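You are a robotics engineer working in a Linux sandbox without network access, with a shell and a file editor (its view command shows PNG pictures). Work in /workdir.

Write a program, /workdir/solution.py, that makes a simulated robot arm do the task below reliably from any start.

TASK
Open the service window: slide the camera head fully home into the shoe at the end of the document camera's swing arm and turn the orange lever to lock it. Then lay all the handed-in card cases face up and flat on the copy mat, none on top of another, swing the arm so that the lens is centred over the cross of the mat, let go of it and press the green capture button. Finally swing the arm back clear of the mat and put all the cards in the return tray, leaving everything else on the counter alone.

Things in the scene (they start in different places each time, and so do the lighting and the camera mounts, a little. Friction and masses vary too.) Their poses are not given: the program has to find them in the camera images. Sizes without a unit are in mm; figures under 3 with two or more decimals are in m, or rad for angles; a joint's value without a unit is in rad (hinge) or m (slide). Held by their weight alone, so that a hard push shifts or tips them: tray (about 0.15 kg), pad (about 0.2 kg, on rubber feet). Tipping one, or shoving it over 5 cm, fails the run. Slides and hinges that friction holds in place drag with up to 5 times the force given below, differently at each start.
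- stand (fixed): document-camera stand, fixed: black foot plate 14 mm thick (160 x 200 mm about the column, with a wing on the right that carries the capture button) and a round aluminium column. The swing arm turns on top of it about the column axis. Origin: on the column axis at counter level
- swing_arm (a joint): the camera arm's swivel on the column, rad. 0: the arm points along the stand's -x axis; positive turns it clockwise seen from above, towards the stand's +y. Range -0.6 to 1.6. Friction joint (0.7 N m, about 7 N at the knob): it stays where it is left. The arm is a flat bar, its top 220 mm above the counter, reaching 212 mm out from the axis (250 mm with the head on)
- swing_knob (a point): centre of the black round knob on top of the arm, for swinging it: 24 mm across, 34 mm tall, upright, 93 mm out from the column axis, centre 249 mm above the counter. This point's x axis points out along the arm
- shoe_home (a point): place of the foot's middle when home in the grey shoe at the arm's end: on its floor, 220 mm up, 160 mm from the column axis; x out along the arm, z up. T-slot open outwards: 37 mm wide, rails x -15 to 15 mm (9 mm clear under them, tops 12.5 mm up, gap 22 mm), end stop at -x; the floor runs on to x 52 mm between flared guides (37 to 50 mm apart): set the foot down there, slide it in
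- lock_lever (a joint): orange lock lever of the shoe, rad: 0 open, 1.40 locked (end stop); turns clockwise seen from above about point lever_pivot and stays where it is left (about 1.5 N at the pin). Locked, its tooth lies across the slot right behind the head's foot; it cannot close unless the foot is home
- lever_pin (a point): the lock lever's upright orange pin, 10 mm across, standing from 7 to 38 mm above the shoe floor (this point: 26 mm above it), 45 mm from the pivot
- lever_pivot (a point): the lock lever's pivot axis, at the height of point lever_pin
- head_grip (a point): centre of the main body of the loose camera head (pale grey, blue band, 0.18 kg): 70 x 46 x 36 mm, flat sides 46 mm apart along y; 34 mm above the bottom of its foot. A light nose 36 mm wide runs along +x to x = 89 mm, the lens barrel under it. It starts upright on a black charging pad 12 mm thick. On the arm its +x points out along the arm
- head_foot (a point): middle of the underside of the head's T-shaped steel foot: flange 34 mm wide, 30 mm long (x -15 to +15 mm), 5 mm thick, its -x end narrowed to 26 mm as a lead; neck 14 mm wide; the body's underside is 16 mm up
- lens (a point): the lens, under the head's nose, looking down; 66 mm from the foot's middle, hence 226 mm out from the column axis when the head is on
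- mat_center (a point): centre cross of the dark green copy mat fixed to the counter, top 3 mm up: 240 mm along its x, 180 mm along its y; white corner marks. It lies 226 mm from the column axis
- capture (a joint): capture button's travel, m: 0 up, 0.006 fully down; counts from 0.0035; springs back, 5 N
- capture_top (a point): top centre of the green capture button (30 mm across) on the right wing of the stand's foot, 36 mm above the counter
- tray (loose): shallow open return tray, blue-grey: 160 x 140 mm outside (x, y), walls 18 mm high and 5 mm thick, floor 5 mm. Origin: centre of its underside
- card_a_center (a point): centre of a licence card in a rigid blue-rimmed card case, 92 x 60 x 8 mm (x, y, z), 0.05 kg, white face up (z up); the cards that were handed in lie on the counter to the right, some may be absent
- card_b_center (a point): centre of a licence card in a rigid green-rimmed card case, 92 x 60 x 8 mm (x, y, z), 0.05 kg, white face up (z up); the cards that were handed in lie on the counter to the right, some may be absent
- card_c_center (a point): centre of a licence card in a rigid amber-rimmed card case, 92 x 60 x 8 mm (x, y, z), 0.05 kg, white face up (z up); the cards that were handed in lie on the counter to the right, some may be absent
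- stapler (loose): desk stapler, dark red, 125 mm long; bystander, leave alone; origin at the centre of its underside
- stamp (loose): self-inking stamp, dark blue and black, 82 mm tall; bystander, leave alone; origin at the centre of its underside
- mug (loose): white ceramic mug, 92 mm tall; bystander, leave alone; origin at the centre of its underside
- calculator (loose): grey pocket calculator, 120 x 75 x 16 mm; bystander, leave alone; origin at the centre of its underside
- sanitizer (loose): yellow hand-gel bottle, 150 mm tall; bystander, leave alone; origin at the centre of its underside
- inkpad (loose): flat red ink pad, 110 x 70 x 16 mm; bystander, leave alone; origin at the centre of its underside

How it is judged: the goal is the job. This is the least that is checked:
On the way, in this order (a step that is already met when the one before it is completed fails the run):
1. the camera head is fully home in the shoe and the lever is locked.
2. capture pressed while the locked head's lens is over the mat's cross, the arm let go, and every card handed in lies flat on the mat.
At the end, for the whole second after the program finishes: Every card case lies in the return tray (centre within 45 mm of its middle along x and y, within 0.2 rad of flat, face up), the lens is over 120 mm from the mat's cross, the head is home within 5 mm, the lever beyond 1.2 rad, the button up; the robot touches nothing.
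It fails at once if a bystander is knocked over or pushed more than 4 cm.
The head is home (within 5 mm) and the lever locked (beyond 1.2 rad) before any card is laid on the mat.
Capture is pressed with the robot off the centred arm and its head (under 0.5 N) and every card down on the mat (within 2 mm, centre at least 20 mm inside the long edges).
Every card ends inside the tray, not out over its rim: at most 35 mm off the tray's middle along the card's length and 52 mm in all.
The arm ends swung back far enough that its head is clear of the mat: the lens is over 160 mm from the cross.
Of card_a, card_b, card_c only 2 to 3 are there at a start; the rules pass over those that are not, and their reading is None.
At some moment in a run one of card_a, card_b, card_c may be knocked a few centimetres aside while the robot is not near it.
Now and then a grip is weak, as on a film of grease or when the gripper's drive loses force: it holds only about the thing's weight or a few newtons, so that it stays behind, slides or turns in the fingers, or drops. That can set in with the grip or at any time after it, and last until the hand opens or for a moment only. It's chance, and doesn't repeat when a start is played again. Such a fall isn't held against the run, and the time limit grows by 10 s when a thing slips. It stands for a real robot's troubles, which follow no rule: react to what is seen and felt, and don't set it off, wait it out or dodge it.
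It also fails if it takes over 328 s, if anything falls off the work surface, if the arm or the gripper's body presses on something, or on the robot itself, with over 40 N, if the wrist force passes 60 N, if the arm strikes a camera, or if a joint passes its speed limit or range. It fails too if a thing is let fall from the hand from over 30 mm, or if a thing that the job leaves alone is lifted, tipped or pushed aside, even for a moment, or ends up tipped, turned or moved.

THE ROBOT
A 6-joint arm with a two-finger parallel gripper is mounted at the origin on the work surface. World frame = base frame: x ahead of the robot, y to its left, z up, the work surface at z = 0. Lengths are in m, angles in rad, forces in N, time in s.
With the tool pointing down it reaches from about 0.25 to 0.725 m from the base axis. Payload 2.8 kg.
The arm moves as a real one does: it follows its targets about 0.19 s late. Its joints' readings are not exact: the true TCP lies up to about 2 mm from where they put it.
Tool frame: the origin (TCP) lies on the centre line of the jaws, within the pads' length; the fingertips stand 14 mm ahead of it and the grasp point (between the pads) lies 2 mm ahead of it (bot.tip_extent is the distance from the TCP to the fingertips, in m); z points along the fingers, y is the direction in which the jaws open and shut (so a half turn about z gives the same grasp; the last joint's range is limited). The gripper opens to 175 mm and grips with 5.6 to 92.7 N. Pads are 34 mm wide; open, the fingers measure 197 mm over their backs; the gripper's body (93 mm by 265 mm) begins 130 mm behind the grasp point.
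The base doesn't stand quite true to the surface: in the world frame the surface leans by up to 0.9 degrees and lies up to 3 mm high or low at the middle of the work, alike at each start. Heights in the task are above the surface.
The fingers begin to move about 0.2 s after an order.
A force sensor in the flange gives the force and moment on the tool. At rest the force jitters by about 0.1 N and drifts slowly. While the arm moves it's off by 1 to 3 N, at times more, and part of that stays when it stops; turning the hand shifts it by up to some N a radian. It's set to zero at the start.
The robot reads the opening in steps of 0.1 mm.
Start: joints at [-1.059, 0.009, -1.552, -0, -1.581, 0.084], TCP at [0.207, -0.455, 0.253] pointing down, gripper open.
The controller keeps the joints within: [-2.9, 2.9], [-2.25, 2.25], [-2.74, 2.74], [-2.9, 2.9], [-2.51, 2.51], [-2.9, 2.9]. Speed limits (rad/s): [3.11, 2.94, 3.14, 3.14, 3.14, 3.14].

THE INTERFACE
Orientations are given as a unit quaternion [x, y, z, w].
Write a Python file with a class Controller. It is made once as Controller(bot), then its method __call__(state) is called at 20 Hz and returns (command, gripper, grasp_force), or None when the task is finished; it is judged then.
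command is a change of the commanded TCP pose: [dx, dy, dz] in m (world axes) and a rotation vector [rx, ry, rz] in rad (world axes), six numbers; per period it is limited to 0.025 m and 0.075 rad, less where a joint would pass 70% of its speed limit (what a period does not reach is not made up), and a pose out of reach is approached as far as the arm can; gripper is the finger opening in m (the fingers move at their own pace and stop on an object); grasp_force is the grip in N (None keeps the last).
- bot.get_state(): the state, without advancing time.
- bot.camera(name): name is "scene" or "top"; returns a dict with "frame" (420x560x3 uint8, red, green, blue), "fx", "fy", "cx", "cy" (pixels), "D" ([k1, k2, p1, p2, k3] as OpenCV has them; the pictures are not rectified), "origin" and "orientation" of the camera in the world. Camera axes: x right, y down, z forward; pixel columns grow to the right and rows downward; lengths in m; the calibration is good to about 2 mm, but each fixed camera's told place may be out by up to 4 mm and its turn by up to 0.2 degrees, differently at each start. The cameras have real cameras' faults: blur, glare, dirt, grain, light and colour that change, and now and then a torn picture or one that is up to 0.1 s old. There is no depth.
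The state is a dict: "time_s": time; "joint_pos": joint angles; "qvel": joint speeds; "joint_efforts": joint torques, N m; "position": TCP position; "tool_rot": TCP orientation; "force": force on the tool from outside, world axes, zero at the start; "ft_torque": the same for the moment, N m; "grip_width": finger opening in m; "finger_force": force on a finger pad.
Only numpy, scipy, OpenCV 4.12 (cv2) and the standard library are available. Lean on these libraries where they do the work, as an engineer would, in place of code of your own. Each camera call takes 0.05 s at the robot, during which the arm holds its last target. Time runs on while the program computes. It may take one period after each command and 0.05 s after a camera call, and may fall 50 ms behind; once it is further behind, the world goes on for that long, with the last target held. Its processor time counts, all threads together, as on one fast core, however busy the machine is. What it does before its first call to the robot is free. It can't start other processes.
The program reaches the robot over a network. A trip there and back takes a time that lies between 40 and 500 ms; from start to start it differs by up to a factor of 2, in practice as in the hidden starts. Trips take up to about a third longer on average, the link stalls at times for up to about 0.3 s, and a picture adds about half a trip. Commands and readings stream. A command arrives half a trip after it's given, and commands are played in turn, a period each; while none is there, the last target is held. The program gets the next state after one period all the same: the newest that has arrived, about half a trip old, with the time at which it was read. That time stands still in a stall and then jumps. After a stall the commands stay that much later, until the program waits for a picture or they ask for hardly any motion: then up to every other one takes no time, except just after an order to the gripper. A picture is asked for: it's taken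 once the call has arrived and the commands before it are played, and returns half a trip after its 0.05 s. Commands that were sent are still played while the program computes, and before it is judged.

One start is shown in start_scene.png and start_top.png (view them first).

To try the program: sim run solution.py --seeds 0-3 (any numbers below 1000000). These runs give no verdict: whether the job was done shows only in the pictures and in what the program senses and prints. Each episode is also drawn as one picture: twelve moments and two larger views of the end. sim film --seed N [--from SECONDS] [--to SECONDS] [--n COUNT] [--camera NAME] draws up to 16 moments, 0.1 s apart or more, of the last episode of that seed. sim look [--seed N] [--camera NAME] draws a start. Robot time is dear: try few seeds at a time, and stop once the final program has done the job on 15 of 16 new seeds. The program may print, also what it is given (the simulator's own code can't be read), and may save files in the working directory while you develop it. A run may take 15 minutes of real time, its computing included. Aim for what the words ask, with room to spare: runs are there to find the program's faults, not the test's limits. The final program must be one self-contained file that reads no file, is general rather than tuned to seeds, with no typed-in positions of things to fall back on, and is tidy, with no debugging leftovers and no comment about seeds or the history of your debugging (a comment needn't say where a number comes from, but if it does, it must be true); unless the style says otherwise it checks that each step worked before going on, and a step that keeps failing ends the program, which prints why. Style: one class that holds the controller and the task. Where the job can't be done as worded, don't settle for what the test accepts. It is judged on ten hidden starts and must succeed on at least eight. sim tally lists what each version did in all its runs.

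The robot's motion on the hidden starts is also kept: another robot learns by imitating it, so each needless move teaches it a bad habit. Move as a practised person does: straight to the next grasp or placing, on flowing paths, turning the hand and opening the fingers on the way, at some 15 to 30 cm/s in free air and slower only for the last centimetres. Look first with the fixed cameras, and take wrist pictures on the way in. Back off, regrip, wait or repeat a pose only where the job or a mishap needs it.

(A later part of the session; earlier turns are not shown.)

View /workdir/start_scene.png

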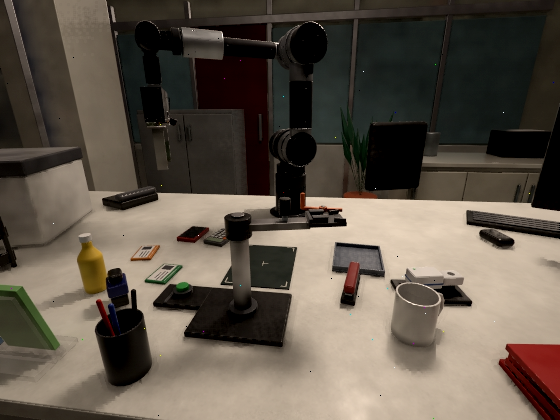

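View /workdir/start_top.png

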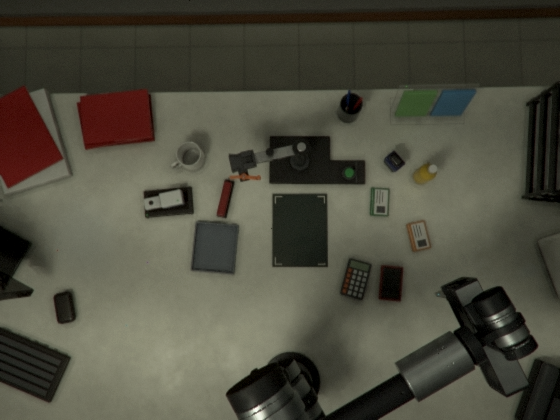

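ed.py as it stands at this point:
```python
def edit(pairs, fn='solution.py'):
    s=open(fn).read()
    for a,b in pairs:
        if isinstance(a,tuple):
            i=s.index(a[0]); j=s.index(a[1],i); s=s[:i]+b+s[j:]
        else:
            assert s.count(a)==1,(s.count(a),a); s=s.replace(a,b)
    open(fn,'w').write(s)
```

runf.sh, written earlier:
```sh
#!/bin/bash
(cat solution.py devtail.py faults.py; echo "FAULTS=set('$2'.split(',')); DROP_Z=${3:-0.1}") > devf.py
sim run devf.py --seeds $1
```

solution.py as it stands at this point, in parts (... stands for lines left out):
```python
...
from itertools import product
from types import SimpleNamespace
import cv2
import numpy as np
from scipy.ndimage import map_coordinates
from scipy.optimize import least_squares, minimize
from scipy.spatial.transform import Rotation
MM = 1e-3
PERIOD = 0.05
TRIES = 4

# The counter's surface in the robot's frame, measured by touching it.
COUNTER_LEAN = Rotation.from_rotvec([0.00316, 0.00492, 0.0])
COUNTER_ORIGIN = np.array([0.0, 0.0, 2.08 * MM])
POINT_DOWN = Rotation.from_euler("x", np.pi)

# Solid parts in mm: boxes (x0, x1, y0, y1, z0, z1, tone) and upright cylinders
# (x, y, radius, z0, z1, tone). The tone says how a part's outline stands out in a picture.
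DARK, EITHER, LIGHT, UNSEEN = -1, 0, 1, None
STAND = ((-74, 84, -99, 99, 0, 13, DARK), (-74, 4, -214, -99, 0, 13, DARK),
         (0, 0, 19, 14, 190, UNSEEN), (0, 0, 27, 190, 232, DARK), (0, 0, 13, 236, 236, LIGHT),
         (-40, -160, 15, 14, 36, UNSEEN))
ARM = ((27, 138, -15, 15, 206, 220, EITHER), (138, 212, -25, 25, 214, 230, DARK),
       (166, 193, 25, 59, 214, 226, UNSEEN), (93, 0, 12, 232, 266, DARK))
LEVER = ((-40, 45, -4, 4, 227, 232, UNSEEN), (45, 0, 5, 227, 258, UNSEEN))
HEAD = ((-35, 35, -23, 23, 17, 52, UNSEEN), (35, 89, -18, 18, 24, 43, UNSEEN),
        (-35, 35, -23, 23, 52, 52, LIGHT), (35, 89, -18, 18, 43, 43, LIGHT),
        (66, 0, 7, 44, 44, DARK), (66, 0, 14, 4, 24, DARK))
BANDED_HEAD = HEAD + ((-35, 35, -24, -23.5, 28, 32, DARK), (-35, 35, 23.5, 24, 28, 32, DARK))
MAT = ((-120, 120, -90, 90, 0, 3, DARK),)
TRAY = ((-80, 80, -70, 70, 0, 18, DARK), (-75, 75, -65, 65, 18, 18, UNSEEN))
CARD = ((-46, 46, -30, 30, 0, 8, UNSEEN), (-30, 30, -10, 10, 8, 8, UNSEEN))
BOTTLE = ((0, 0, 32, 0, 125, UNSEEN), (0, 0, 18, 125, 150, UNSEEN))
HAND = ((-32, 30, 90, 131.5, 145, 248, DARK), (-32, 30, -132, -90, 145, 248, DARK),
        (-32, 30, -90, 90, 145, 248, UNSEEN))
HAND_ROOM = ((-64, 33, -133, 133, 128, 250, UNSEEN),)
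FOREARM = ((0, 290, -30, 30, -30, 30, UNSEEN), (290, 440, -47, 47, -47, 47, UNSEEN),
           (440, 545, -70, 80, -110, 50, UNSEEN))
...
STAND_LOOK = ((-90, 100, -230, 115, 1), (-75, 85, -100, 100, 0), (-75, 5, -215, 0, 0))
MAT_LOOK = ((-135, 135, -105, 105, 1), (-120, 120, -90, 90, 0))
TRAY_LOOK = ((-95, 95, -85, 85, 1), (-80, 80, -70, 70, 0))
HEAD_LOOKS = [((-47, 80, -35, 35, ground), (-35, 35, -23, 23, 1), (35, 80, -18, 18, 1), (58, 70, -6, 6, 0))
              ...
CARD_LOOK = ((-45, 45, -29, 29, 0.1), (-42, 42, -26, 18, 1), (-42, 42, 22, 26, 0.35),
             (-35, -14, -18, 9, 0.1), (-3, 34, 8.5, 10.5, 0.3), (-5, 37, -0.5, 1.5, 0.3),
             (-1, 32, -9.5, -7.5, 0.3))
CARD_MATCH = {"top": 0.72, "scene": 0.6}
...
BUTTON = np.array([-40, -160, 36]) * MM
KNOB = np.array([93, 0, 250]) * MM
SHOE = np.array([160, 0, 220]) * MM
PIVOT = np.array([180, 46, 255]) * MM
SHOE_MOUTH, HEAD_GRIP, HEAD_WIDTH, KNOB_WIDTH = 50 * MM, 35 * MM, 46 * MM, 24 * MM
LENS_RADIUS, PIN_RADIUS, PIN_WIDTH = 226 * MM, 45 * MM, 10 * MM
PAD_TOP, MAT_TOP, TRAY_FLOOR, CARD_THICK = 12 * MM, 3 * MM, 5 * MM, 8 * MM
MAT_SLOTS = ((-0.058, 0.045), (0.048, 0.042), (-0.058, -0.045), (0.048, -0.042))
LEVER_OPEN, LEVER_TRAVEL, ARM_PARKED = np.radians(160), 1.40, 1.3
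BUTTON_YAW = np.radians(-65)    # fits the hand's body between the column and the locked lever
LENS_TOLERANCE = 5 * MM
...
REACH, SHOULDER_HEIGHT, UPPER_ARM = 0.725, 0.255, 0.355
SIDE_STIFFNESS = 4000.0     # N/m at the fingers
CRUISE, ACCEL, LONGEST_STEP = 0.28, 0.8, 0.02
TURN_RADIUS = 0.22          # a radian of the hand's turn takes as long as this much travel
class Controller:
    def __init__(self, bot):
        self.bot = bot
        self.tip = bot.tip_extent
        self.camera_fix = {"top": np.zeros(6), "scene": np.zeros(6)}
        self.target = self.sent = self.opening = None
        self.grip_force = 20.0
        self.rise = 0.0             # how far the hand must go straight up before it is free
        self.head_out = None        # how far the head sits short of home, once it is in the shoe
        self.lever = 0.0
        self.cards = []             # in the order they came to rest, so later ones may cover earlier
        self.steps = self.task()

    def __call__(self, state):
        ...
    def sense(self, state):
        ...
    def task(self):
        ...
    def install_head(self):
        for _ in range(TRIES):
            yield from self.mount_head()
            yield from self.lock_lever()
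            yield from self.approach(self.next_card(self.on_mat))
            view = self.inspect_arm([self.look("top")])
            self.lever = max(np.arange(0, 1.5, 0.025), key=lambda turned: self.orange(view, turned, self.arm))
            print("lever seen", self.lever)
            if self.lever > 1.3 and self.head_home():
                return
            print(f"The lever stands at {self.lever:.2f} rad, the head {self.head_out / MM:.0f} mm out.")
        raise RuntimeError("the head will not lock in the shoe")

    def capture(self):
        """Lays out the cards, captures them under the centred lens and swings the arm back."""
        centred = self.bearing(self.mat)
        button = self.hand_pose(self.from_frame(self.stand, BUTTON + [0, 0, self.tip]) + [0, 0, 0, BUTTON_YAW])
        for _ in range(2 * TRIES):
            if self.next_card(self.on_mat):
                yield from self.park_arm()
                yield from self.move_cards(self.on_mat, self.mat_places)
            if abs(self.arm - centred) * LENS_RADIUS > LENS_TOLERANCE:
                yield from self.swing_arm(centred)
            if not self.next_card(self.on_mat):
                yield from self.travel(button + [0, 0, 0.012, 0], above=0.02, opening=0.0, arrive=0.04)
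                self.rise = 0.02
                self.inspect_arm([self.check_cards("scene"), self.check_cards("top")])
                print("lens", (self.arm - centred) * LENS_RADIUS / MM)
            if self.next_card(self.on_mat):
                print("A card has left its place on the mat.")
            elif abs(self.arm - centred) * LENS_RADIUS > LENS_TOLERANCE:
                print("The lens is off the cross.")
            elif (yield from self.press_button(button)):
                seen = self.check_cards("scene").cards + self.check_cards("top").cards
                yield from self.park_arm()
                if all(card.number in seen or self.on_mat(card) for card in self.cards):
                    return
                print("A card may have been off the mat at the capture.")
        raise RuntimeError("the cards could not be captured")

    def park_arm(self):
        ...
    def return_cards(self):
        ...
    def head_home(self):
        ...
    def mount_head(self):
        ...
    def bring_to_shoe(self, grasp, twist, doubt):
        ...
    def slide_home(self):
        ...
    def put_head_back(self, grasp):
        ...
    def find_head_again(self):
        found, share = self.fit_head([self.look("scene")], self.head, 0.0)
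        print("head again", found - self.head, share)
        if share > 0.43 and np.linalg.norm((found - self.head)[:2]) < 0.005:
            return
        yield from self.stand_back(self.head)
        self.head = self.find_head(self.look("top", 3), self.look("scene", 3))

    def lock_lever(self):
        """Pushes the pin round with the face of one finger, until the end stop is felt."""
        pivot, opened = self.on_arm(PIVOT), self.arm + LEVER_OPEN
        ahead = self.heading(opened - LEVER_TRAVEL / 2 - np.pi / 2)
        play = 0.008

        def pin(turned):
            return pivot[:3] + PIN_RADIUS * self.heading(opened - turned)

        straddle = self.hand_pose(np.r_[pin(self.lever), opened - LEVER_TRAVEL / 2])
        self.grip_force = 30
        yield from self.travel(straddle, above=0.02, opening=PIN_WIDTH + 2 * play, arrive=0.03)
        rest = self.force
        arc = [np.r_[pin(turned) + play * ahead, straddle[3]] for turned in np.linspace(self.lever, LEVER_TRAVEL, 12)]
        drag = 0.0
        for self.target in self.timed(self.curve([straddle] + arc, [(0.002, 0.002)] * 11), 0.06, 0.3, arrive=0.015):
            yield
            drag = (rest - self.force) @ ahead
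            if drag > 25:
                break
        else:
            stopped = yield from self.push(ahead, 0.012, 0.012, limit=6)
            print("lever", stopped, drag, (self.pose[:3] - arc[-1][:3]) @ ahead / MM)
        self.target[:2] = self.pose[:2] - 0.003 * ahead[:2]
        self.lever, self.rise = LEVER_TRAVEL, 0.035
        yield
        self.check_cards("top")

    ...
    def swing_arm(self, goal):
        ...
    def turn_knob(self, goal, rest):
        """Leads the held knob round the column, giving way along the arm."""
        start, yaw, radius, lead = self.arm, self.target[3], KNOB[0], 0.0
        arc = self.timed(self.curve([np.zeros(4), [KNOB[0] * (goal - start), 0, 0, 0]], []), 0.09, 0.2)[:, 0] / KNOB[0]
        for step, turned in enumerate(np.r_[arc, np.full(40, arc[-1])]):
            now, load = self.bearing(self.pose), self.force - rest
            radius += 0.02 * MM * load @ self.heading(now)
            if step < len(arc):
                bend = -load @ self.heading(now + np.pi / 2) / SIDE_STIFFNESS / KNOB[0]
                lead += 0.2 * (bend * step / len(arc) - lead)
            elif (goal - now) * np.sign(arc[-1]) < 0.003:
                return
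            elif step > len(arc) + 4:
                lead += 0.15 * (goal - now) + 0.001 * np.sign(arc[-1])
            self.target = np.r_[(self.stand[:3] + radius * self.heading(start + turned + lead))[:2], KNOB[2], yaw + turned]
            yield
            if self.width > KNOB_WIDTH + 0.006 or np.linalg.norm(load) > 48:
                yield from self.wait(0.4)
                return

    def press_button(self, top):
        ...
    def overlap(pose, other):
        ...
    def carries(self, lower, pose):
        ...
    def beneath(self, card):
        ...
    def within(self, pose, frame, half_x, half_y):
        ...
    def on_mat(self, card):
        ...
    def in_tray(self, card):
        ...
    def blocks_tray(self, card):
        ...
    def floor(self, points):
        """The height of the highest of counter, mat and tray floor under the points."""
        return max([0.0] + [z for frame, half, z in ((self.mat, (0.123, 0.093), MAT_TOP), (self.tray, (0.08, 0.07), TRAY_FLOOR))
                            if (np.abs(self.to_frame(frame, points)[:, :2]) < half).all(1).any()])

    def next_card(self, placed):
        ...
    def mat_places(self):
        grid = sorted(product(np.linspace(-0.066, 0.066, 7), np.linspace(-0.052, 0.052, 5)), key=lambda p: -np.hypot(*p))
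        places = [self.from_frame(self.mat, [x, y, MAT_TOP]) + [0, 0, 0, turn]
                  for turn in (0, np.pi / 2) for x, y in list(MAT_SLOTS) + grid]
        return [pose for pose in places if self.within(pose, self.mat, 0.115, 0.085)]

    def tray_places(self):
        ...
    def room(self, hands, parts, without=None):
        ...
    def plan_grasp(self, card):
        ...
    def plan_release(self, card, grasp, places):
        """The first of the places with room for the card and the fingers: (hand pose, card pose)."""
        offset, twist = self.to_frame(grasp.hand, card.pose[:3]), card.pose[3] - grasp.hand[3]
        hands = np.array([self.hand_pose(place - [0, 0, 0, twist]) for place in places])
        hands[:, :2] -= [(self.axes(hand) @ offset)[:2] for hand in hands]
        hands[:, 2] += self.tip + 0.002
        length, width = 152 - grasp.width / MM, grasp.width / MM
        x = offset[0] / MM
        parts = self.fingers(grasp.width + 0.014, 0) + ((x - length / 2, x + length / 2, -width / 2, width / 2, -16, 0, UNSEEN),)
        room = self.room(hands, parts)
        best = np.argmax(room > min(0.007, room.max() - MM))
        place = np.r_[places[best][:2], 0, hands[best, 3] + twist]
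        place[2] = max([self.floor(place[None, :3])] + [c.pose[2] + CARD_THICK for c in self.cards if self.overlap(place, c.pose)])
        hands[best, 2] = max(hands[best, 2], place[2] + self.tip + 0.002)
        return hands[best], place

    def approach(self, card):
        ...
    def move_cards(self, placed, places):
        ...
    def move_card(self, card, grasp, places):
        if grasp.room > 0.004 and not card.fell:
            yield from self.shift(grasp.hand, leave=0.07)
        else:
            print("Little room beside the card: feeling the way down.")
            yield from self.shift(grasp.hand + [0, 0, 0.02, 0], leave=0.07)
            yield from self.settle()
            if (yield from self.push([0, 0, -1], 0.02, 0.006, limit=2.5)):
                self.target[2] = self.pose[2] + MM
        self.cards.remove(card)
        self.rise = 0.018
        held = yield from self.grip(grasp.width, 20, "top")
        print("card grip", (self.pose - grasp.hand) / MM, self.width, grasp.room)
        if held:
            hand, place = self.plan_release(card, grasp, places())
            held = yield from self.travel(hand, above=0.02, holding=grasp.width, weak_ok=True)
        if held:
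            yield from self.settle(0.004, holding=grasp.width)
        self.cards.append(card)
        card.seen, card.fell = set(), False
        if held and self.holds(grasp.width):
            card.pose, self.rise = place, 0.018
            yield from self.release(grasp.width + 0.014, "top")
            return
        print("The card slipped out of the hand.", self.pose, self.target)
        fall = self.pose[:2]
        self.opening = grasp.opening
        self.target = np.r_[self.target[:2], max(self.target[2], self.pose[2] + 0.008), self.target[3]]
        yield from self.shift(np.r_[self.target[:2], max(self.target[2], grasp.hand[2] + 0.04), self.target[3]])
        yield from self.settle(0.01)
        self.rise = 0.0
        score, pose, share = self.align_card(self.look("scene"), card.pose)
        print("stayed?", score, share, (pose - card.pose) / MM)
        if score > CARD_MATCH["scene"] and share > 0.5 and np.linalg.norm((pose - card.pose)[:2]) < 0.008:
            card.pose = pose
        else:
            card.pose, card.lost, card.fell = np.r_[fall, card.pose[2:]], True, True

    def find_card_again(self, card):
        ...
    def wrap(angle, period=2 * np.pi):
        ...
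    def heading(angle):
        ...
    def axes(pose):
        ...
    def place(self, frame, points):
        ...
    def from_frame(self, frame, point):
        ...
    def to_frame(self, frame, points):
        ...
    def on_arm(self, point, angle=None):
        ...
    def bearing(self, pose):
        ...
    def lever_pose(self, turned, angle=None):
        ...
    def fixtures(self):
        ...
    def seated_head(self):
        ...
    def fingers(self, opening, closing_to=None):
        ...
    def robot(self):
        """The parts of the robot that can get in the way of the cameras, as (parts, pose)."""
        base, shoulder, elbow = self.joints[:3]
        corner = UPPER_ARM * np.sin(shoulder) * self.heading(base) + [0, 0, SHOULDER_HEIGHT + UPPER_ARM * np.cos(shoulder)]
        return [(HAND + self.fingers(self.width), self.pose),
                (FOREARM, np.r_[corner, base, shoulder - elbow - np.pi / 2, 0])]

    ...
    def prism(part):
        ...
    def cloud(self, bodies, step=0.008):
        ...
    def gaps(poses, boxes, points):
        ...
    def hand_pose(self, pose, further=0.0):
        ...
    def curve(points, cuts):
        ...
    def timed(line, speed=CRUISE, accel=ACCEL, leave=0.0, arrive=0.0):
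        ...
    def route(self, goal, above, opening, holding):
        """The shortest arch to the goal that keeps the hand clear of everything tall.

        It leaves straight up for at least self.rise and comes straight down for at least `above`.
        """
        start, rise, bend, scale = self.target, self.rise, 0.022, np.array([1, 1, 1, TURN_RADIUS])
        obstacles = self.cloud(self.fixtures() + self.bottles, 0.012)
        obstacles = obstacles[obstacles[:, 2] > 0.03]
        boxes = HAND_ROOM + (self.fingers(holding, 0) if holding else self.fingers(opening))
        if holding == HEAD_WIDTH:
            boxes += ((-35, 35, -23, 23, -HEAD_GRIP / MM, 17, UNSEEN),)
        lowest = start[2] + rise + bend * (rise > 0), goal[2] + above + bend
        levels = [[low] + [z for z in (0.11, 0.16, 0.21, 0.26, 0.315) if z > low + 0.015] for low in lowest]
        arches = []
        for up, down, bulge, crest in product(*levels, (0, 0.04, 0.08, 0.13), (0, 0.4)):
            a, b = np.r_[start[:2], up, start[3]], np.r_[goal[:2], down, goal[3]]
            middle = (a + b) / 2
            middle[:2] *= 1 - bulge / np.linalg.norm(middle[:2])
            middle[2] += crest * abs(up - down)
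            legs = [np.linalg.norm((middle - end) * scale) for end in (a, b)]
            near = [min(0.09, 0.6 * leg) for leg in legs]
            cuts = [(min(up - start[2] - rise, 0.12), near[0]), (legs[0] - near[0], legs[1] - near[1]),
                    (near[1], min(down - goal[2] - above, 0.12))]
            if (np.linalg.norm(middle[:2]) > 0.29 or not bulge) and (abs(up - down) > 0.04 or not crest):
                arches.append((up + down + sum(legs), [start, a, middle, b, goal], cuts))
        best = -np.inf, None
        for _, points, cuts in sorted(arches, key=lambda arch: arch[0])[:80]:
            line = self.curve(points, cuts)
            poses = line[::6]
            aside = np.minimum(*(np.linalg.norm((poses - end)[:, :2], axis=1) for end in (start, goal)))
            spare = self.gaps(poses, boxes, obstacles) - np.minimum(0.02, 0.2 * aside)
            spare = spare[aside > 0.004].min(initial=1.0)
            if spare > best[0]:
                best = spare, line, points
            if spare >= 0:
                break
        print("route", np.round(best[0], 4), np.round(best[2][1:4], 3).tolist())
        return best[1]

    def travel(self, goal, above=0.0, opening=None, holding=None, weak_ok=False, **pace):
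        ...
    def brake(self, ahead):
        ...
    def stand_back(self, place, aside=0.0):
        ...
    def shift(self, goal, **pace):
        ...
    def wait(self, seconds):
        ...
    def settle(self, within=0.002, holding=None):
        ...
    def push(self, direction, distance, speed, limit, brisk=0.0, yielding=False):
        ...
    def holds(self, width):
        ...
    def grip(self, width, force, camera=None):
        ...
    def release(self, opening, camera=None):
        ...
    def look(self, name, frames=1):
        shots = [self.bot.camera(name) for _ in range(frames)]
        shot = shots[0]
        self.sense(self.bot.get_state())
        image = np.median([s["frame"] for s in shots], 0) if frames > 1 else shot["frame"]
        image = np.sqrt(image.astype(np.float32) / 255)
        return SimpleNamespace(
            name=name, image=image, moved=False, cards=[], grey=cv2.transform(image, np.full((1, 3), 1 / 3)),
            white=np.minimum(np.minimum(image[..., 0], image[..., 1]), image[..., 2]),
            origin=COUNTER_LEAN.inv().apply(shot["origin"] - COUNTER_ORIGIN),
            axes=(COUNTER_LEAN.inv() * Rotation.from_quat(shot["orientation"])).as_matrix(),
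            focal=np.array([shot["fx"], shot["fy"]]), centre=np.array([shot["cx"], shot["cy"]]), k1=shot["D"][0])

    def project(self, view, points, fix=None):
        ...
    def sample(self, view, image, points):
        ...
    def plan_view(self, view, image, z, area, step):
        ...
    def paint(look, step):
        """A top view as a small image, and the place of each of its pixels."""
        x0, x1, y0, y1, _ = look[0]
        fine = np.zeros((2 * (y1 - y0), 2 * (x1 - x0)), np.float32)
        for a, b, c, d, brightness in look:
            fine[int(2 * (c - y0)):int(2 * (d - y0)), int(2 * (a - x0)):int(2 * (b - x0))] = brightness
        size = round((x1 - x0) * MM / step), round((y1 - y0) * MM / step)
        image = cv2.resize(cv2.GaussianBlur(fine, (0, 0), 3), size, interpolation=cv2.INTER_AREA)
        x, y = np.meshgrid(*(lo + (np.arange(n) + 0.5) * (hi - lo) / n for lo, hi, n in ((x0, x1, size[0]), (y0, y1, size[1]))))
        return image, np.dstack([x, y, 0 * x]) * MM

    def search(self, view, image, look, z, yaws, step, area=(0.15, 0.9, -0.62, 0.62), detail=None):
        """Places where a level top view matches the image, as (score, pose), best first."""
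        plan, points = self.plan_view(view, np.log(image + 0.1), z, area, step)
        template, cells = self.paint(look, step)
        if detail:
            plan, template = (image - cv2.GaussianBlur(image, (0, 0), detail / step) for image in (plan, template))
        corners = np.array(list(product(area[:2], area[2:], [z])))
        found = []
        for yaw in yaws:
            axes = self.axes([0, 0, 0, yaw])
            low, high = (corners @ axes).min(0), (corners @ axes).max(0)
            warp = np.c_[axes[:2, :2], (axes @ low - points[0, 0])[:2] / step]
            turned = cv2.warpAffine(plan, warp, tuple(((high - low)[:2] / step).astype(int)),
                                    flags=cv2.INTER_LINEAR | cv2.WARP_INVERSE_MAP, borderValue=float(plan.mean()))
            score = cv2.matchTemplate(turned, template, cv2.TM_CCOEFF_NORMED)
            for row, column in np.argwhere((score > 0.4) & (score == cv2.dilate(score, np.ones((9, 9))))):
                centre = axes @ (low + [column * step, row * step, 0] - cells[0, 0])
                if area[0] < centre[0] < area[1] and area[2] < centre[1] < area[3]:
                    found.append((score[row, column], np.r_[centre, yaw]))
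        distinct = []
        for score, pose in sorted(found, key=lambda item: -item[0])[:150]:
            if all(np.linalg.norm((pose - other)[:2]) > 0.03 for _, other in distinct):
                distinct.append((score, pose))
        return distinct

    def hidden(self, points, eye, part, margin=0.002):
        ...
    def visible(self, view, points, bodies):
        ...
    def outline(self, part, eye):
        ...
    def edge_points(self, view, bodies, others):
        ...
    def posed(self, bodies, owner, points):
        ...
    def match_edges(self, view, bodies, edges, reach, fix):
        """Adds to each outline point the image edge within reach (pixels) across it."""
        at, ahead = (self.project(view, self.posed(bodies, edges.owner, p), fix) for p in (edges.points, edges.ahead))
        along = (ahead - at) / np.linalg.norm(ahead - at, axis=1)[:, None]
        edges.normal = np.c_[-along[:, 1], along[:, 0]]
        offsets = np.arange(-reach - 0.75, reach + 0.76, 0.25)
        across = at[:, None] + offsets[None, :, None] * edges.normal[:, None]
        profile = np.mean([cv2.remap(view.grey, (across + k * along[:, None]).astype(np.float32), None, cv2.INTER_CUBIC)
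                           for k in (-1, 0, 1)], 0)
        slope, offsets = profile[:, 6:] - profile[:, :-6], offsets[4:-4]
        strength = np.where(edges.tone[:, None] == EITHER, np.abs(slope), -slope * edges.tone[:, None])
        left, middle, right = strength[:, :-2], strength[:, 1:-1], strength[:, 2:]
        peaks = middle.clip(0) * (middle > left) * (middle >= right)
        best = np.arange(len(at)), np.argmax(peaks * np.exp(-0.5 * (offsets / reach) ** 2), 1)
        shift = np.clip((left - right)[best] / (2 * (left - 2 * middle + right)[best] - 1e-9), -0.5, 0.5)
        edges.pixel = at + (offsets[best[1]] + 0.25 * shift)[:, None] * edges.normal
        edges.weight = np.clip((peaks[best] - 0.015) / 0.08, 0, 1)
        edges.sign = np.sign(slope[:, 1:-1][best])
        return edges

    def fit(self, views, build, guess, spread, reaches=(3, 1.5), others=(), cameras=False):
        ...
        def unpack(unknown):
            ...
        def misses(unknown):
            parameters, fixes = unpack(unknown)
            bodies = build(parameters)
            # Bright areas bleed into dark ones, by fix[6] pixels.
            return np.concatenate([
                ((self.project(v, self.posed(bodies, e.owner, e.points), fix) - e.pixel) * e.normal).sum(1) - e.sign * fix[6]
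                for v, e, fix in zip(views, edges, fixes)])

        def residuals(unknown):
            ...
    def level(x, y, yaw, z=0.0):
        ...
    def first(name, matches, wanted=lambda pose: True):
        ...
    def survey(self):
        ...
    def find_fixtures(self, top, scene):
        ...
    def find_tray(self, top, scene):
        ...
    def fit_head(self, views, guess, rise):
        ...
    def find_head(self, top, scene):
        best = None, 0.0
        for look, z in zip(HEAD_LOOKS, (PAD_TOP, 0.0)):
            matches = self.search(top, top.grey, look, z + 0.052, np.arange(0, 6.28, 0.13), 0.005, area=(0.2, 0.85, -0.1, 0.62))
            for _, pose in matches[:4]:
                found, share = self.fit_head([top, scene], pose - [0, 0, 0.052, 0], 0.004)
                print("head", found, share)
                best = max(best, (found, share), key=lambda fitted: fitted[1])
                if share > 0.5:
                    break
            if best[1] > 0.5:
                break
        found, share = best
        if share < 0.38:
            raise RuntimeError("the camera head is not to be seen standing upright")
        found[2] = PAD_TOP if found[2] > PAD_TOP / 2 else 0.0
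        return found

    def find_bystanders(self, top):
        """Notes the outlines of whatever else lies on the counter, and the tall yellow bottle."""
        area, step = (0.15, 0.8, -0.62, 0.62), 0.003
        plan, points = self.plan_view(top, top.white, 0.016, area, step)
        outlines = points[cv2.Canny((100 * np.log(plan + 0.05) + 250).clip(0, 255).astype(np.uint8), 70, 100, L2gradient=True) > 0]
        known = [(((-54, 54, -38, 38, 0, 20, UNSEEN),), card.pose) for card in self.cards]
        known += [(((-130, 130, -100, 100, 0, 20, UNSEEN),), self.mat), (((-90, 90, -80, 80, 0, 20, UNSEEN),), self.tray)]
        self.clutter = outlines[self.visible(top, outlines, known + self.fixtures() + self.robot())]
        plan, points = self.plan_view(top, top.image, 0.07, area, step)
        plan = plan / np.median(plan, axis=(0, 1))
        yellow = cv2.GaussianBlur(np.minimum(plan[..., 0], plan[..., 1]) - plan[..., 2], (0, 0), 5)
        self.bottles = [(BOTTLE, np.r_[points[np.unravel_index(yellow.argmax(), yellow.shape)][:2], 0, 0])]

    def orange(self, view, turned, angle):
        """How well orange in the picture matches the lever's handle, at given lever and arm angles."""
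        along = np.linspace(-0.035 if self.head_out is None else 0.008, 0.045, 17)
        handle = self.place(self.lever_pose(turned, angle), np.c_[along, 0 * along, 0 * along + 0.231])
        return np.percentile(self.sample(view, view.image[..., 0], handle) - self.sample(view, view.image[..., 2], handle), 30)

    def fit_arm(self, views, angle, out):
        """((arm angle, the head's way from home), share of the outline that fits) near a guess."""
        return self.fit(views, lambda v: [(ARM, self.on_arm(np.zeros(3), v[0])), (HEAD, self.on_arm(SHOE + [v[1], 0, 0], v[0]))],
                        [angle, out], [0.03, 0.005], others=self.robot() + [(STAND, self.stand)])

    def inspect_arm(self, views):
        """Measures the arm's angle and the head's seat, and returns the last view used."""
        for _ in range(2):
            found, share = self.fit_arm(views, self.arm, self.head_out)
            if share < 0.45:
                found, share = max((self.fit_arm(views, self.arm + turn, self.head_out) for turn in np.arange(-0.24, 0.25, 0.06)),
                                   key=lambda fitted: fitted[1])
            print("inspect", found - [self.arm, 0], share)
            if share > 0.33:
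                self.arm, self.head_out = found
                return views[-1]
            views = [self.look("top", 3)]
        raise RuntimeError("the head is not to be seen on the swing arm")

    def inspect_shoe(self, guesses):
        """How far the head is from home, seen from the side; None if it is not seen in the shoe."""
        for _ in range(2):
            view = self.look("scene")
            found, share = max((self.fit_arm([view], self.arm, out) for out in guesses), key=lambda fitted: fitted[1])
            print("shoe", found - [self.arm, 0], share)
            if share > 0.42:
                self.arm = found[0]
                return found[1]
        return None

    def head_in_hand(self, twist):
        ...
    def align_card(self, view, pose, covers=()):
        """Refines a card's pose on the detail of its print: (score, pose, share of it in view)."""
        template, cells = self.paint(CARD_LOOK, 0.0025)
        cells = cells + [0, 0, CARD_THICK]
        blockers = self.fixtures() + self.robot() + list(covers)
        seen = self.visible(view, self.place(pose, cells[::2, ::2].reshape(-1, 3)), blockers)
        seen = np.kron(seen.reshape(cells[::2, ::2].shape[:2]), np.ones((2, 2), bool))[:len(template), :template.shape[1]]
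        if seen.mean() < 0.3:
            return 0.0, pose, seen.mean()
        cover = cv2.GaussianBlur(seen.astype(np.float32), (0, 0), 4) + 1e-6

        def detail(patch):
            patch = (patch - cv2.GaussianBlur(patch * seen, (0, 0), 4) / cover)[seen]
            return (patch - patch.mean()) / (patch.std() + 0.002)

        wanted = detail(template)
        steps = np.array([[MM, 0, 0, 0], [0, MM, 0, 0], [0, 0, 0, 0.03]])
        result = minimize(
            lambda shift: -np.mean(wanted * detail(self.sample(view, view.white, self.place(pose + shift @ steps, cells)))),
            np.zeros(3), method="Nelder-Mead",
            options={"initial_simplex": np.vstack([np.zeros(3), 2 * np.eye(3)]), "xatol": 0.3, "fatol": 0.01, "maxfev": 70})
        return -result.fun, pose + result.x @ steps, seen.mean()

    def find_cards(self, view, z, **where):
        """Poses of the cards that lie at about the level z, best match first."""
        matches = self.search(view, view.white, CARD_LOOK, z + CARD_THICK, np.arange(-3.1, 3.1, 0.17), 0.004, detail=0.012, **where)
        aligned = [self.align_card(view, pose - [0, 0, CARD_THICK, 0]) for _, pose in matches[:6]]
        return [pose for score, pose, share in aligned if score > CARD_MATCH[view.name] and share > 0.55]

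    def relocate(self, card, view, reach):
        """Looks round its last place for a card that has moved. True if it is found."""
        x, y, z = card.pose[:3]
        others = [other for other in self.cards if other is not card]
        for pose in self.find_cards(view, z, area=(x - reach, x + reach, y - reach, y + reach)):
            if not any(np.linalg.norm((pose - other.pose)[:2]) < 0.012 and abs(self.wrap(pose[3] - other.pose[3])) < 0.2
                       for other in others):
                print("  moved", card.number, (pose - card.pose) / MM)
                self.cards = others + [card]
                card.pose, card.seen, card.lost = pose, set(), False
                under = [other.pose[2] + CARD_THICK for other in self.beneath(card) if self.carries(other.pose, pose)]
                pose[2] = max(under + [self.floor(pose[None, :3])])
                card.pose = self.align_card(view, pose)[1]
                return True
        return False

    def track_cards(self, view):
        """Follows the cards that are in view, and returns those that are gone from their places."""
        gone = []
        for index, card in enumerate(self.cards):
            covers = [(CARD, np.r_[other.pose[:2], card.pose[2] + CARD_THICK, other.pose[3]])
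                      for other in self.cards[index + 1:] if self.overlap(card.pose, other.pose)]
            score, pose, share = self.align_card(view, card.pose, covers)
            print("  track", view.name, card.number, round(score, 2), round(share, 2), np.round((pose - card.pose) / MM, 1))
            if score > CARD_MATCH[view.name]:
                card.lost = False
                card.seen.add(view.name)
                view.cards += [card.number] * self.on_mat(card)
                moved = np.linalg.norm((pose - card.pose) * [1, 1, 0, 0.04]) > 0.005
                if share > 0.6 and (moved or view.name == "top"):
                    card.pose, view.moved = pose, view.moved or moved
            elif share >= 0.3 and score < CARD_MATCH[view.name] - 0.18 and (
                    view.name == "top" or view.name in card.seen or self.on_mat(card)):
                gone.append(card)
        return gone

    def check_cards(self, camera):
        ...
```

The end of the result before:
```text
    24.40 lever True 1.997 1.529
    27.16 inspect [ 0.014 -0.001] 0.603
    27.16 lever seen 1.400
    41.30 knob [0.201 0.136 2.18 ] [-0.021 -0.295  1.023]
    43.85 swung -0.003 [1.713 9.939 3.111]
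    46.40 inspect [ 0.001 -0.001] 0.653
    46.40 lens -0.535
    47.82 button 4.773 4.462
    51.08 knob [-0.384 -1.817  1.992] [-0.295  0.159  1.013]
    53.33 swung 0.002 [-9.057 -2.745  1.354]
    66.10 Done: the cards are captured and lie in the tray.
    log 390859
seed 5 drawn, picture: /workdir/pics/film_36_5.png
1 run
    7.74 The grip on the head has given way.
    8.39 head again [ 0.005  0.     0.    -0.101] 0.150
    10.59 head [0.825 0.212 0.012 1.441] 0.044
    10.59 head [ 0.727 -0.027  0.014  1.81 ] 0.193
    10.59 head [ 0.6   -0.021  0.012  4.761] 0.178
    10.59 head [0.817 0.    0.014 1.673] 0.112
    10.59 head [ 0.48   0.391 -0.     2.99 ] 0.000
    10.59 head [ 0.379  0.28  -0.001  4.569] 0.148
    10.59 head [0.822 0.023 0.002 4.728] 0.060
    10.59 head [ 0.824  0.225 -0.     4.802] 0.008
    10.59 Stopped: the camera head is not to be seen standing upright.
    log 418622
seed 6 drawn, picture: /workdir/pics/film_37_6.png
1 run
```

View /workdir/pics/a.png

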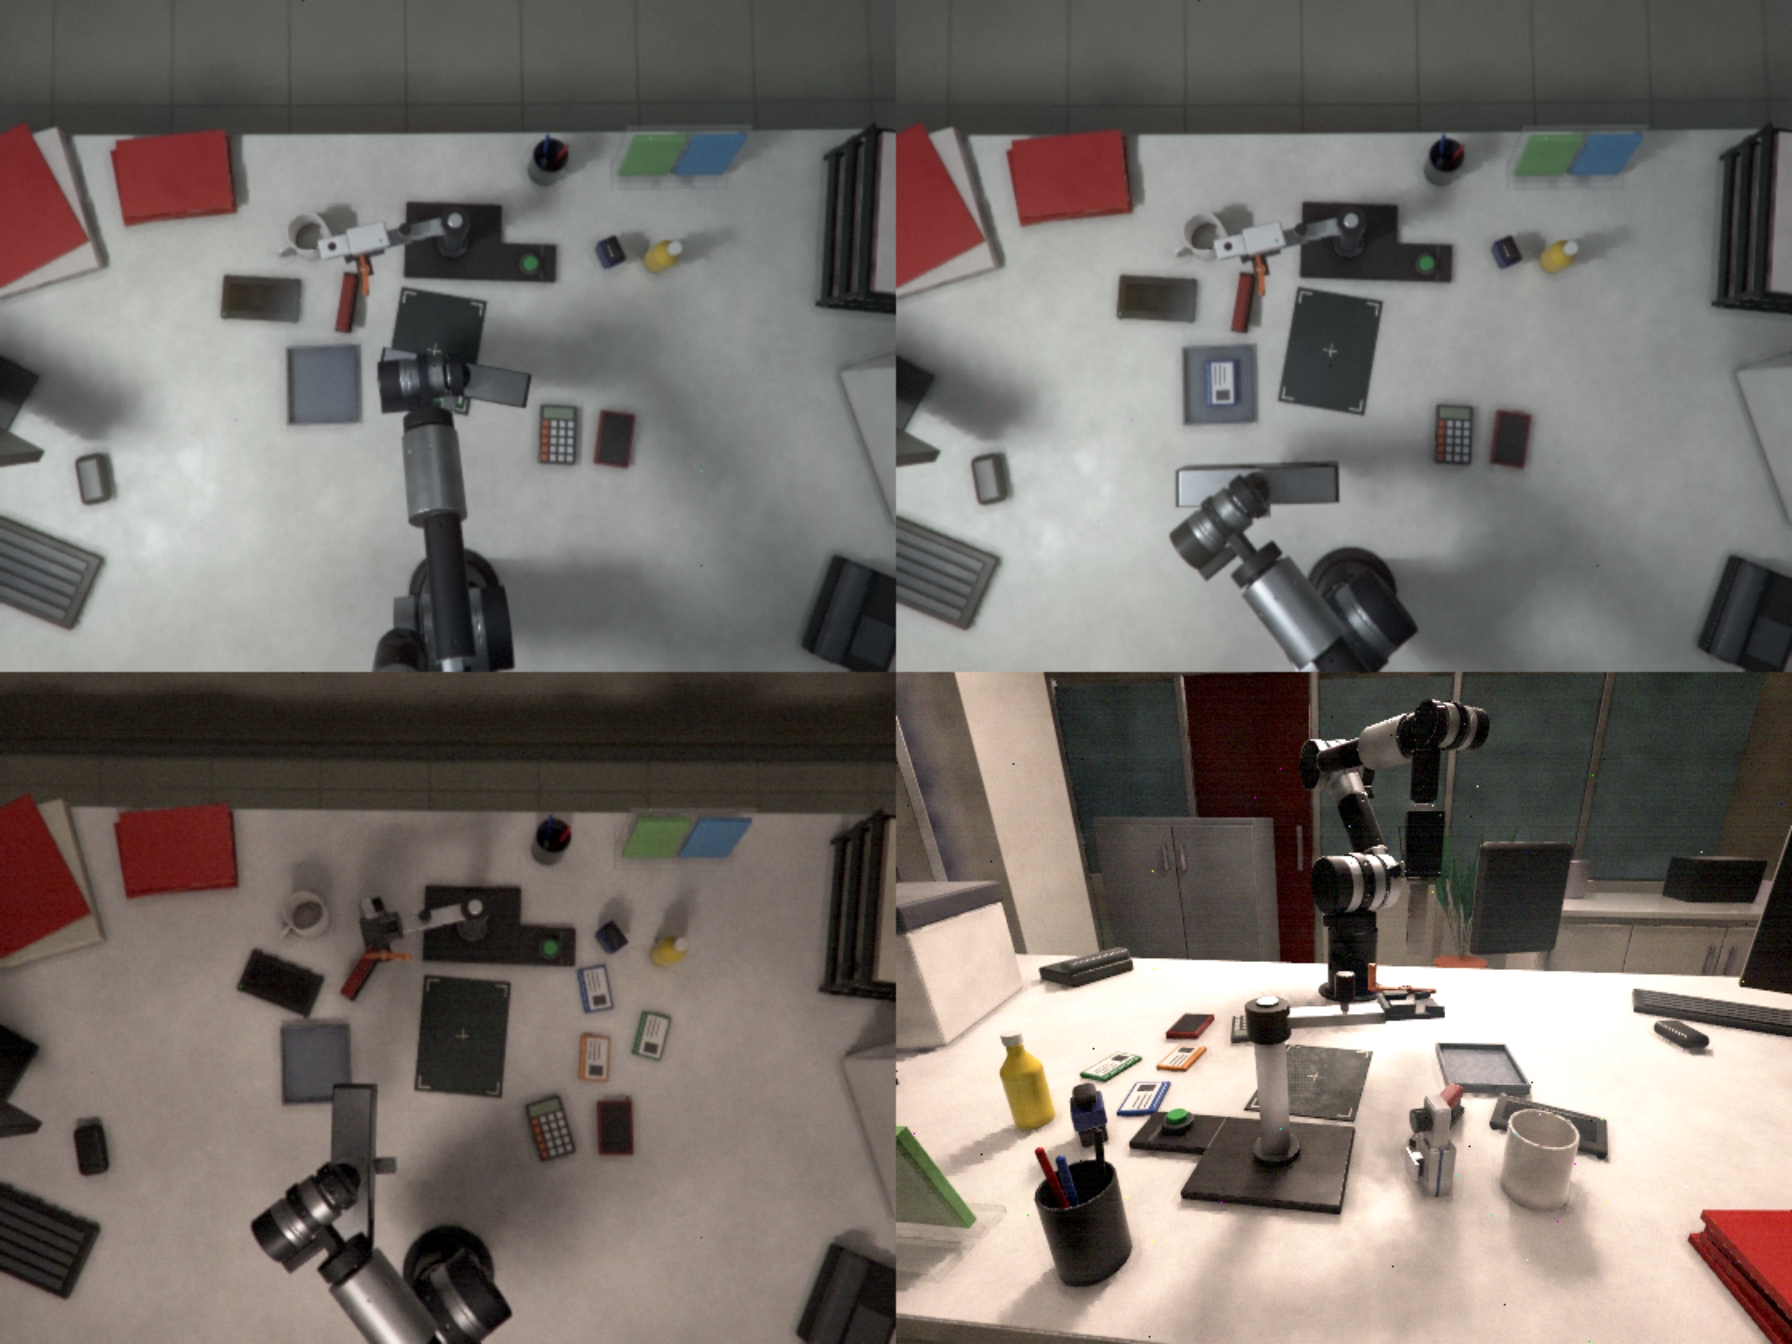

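```bash
cd /workdir && cp solution.py solution_dbg.py && cat > e2.py <<'EOF'
import re
s=open('solution.py').read()
for tag in ['lever seen','lens','in hand','floor','home','head again','lever','knob','swung','button','card grip','stayed\\?','route','survey','head','inspect','shoe','  track','  moved']:
    s,n=re.subn(r'^ *print\("%s",.*\n'%tag,'',s,flags=re.M); assert n==1,(tag,n)
open('solution.py','w').write(s)
from ed import edit
edit([
('print("The card slipped out of the hand.", self.pose, self.target)','print("The card slipped out of the hand.")'),
('''        drag = 0.0
        for self.target in self.timed(self.curve([straddle] + arc, [(0.002, 0.002)] * 11), 0.06, 0.3, arrive=0.015):
            yield
            drag = (rest - self.force) @ ahead
            if drag > 25:
                break
        else:
            stopped = yield from''','''        for self.target in self.timed(self.curve([straddle] + arc, [(0.002, 0.002)] * 11), 0.06, 0.3, arrive=0.015):
            yield
            if (rest - self.force) @ ahead > 25:
                break
        else:
            yield from'''),
('best = spare, line, points','best = spare, line'),
('''        arc = [np.r_[pin(turned) + play * ahead, straddle[3]] for turned in np.linspace(self.lever, LEVER_TRAVEL, 12)]
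''','''        arc = [np.r_[pin(turned) + play * ahead, straddle[3]] for turned in np.linspace(self.lever, LEVER_TRAVEL, 12)]
'''),
('''        arc = self.timed(self.curve([np.zeros(4), [KNOB[0] * (goal - start), 0, 0, 0]], []), 0.09, 0.2)[:, 0] / KNOB[0]
''','''        unrolled = self.curve([np.zeros(4), [radius * (goal - start), 0, 0, 0]], [])
        arc = self.timed(unrolled, 0.09, 0.2)[:, 0] / radius
'''),
('''            self.target = np.r_[(self.stand[:3] + radius * self.heading(start + turned + lead))[:2], KNOB[2], yaw + turned]
''','''            self.target = self.on_arm([radius, 0, KNOB[2]], start + turned + lead)
            self.target[3] = yaw + turned
'''),
('''        return max([0.0] + [z for frame, half, z in ((self.mat, (0.123, 0.093), MAT_TOP), (self.tray, (0.08, 0.07), TRAY_FLOOR))
                            if (np.abs(self.to_frame(frame, points)[:, :2]) < half).all(1).any()])
''','''        floors = (self.mat, (0.123, 0.093), MAT_TOP), (self.tray, (0.08, 0.07), TRAY_FLOOR)
        return max([0.0] + [z for frame, half, z in floors
                            if (np.abs(self.to_frame(frame, points)[:, :2]) < half).all(1).any()])
'''),
('''        grid = sorted(product(np.linspace(-0.066, 0.066, 7), np.linspace(-0.052, 0.052, 5)), key=lambda p: -np.hypot(*p))
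''','''        """The usual slots first, then any place on the mat, from its edges inwards."""
        grid = list(product(np.linspace(-0.066, 0.066, 7), np.linspace(-0.052, 0.052, 5)))
        grid.sort(key=lambda spot: -np.hypot(*spot))
'''),
('''        parts = self.fingers(grasp.width + 0.014, 0) + ((x - length / 2, x + length / 2, -width / 2, width / 2, -16, 0, UNSEEN),)
        room = self.room(hands, parts)
''','''        held = (x - length / 2, x + length / 2, -width / 2, width / 2, -16, 0, UNSEEN)
        room = self.room(hands, self.fingers(grasp.width + 0.014, 0) + (held,))
'''),
('''        place[2] = max([self.floor(place[None, :3])] + [c.pose[2] + CARD_THICK for c in self.cards if self.overlap(place, c.pose)])
''','''        under = [other.pose[2] + CARD_THICK for other in self.cards if self.overlap(place, other.pose)]
        place[2] = max(under + [self.floor(place[None, :3])])
'''),
('''        corner = UPPER_ARM * np.sin(shoulder) * self.heading(base) + [0, 0, SHOULDER_HEIGHT + UPPER_ARM * np.cos(shoulder)]
''','''        corner = UPPER_ARM * np.sin(shoulder) * self.heading(base)
        corner[2] = SHOULDER_HEIGHT + UPPER_ARM * np.cos(shoulder)
'''),
('''        x, y = np.meshgrid(*(lo + (np.arange(n) + 0.5) * (hi - lo) / n for lo, hi, n in ((x0, x1, size[0]), (y0, y1, size[1]))))
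''','''        x, y = np.meshgrid(*(low + (np.arange(count) + 0.5) * (high - low) / count
                             for low, high, count in zip((x0, y0), (x1, y1), size)))
'''),
('''        profile = np.mean([cv2.remap(view.grey, (across + k * along[:, None]).astype(np.float32), None, cv2.INTER_CUBIC)
                           for k in (-1, 0, 1)], 0)
''','''        strips = [(across + k * along[:, None]).astype(np.float32) for k in (-1, 0, 1)]
        profile = np.mean([cv2.remap(view.grey, strip, None, cv2.INTER_CUBIC) for strip in strips], 0)
'''),
('''                ((self.project(v, self.posed(bodies, e.owner, e.points), fix) - e.pixel) * e.normal).sum(1) - e.sign * fix[6]
                for''','''                ((self.project(v, self.posed(bodies, e.owner, e.points), fix) - e.pixel) * e.normal).sum(1)
                - e.sign * fix[6] for'''),
('''            matches = self.search(top, top.grey, look, z + 0.052, np.arange(0, 6.28, 0.13), 0.005, area=(0.2, 0.85, -0.1, 0.62))
''','''            matches = self.search(top, top.grey, look, z + 0.052, np.arange(0, 6.28, 0.13), 0.005, area=LEFT_HALF)
'''),
('''yaws, step, area=(0.15, 0.9, -0.62, 0.62), detail=None):''','''yaws, step, area=COUNTER, detail=None):'''),
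('''POINT_DOWN = Rotation.from_euler("x", np.pi)
''','''POINT_DOWN = Rotation.from_euler("x", np.pi)
COUNTER, LEFT_HALF = (0.15, 0.9, -0.62, 0.62), (0.2, 0.85, -0.1, 0.62)     # areas searched: x0, x1, y0, y1
'''),
('''        outlines = points[cv2.Canny((100 * np.log(plan + 0.05) + 250).clip(0, 255).astype(np.uint8), 70, 100, L2gradient=True) > 0]
''','''        shades = (100 * np.log(plan + 0.05) + 250).clip(0, 255).astype(np.uint8)
        outlines = points[cv2.Canny(shades, 70, 100, L2gradient=True) > 0]
'''),
('''        known += [(((-130, 130, -100, 100, 0, 20, UNSEEN),), self.mat), (((-90, 90, -80, 80, 0, 20, UNSEEN),), self.tray)]
''','''        known += [(((-130, 130, -100, 100, 0, 20, UNSEEN),), self.mat),
                  (((-90, 90, -80, 80, 0, 20, UNSEEN),), self.tray)]
'''),
('''        return np.percentile(self.sample(view, view.image[..., 0], handle) - self.sample(view, view.image[..., 2], handle), 30)
''','''        red, blue = (self.sample(view, view.image[..., channel], handle) for channel in (0, 2))
        return np.percentile(red - blue, 30)
'''),
('''        return self.fit(views, lambda v: [(ARM, self.on_arm(np.zeros(3), v[0])), (HEAD, self.on_arm(SHOE + [v[1], 0, 0], v[0]))],
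                        [angle, out], [0.03, 0.005], others=self.robot() + [(STAND, self.stand)])
''','''        def build(v):
            return [(ARM, self.on_arm(np.zeros(3), v[0])), (HEAD, self.on_arm(SHOE + [v[1], 0, 0], v[0]))]

        return self.fit(views, build, [angle, out], [0.03, 0.005], others=self.robot() + [(STAND, self.stand)])
'''),
('''                found, share = max((self.fit_arm(views, self.arm + turn, self.head_out) for turn in np.arange(-0.24, 0.25, 0.06)),
                                   key=lambda fitted: fitted[1])
''','''                found, share = max((self.fit_arm(views, self.arm + turn, self.head_out)
                                    for turn in np.arange(-0.24, 0.25, 0.06)), key=lambda fitted: fitted[1])
'''),
('''        for _ in range(2):
            view = self.look("scene")
            held = self.pose - [0, 0, HEAD_GRIP, twist]
            found, share = self.fit([view], lambda v: [(BANDED_HEAD, np.r_[self.from_frame(held, [v[0], 0, v[1]]), v[2], 0])],
                                    np.zeros(3), [0.005, 0.005, 0.1], (4, 2, 1.5), others=self.robot() + self.fixtures())
''','''        def build(v):
            return [(BANDED_HEAD, np.r_[self.from_frame(self.pose - [0, 0, HEAD_GRIP, twist], [v[0], 0, v[1]]), v[2], 0])]

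        for _ in range(2):
            view = self.look("scene")
            found, share = self.fit([view], build, np.zeros(3), [0.005, 0.005, 0.1], (4, 2, 1.5),
                                    others=self.robot() + self.fixtures())
'''),
('''        def build(v):
            return [(BANDED_HEAD, np.r_[self.from_frame(self.pose - [0, 0, HEAD_GRIP, twist], [v[0], 0, v[1]]), v[2], 0])]
''','''        def build(v):
            held = self.pose - [0, 0, HEAD_GRIP, twist]
            return [(BANDED_HEAD, np.r_[self.from_frame(held, [v[0], 0, v[1]]), v[2], 0])]
'''),
('''        seen = np.kron(seen.reshape(cells[::2, ::2].shape[:2]), np.ones((2, 2), bool))[:len(template), :template.shape[1]]
''','''        seen = np.kron(seen.reshape(cells[::2, ::2].shape[:2]), np.ones((2, 2), bool))
        seen = seen[:template.shape[0], :template.shape[1]]
'''),
('''        wanted = detail(template)
        steps = np.array([[MM, 0, 0, 0], [0, MM, 0, 0], [0, 0, 0, 0.03]])
        result = minimize(
            lambda shift: -np.mean(wanted * detail(self.sample(view, view.white, self.place(pose + shift @ steps, cells)))),
            np.zeros(3), method="Nelder-Mead",
            options={"initial_simplex": np.vstack([np.zeros(3), 2 * np.eye(3)]), "xatol": 0.3, "fatol": 0.01, "maxfev": 70})
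''','''        def mismatch(shift):
            return -np.mean(wanted * detail(self.sample(view, view.white, self.place(pose + shift @ steps, cells))))

        wanted = detail(template)
        steps = np.array([[MM, 0, 0, 0], [0, MM, 0, 0], [0, 0, 0, 0.03]])
        result = minimize(mismatch, np.zeros(3), method="Nelder-Mead", options={
            "initial_simplex": np.vstack([np.zeros(3), 2 * np.eye(3)]), "xatol": 0.3, "fatol": 0.01, "maxfev": 70})
'''),
('''        matches = self.search(view, view.white, CARD_LOOK, z + CARD_THICK, np.arange(-3.1, 3.1, 0.17), 0.004, detail=0.012, **where)
''','''        yaws = np.arange(-3.1, 3.1, 0.17)
        matches = self.search(view, view.white, CARD_LOOK, z + CARD_THICK, yaws, 0.004, area, detail=0.012)
'''),
('def find_cards(self, view, z, **where):','def find_cards(self, view, z, area=COUNTER):'),
('''            if not any(np.linalg.norm((pose - other.pose)[:2]) < 0.012 and abs(self.wrap(pose[3] - other.pose[3])) < 0.2
                       for other in others):''','''            if not any(np.linalg.norm((pose - other.pose)[:2]) < 0.012
                       and abs(self.wrap(pose[3] - other.pose[3])) < 0.2 for other in others):'''),
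('moved=False, cards=[], grey','moved=False, laid=[], grey'),
('''                view.cards += [card.number] * self.on_mat(card)
''','''                if self.on_mat(card):
                    view.laid.append(card.number)
'''),
('seen = self.check_cards("scene").cards + self.check_cards("top").cards','laid = self.check_cards("scene").laid + self.check_cards("top").laid'),
('all(card.number in seen or','all(card.number in laid or'),
('''        self.cards = []             # in''','''        self.stand = self.mat = self.arm = self.tray = self.head = self.clutter = self.bottles = None
        self.cards = []             # in'''),
])
EOF
python3 e2.py; awk 'length>120{print FILENAME":"FNR": "length}' solution.py; python3 -m pyflakes solution.py 2>&1 | head; grep -n "print(" solution.py; ./runf.sh 7 carddrop
```

```text
104:            print(f"Stopped: {reason}.")
128:        print("Done: the cards are captured and lie in the tray.")
139:            print(f"The lever stands at {self.lever:.2f} rad, the head {self.head_out / MM:.0f} mm out.")
157:                print("A card has left its place on the mat.")
159:                print("The lens is off the cross.")
165:                print("A card may have been off the mat at the capture.")
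215:            print("The grip on the head has given way.")
223:            print("The head has shifted in the fingers.")
251:            print("The head did not slide home.")
305:                print("The knob is not in the hand.")
317:            print("The knob slipped.")
483:            print("Little room beside the card: feeling the way down.")
502:        print("The card slipped out of the hand.")
1195:                print("A card has been moved.")
seed 7: ran (77.52 s, 0.79 s of it while the program computed)
  peaks (forces smoothed over 0.04 s; joint_speed as a share of its limit): {'wrist_N': 15.09, 'joint_speed': 0.37}
  printed:
    6.69 FAULT carddrop
    7.30 The grip on the head has given way.
    36.30 A card has been moved.
    76.08 Done: the cards are captured and lie in the tray.
    log 379686
seed 7 drawn, picture: /workdir/pics/film_38_7.png
1 run
```

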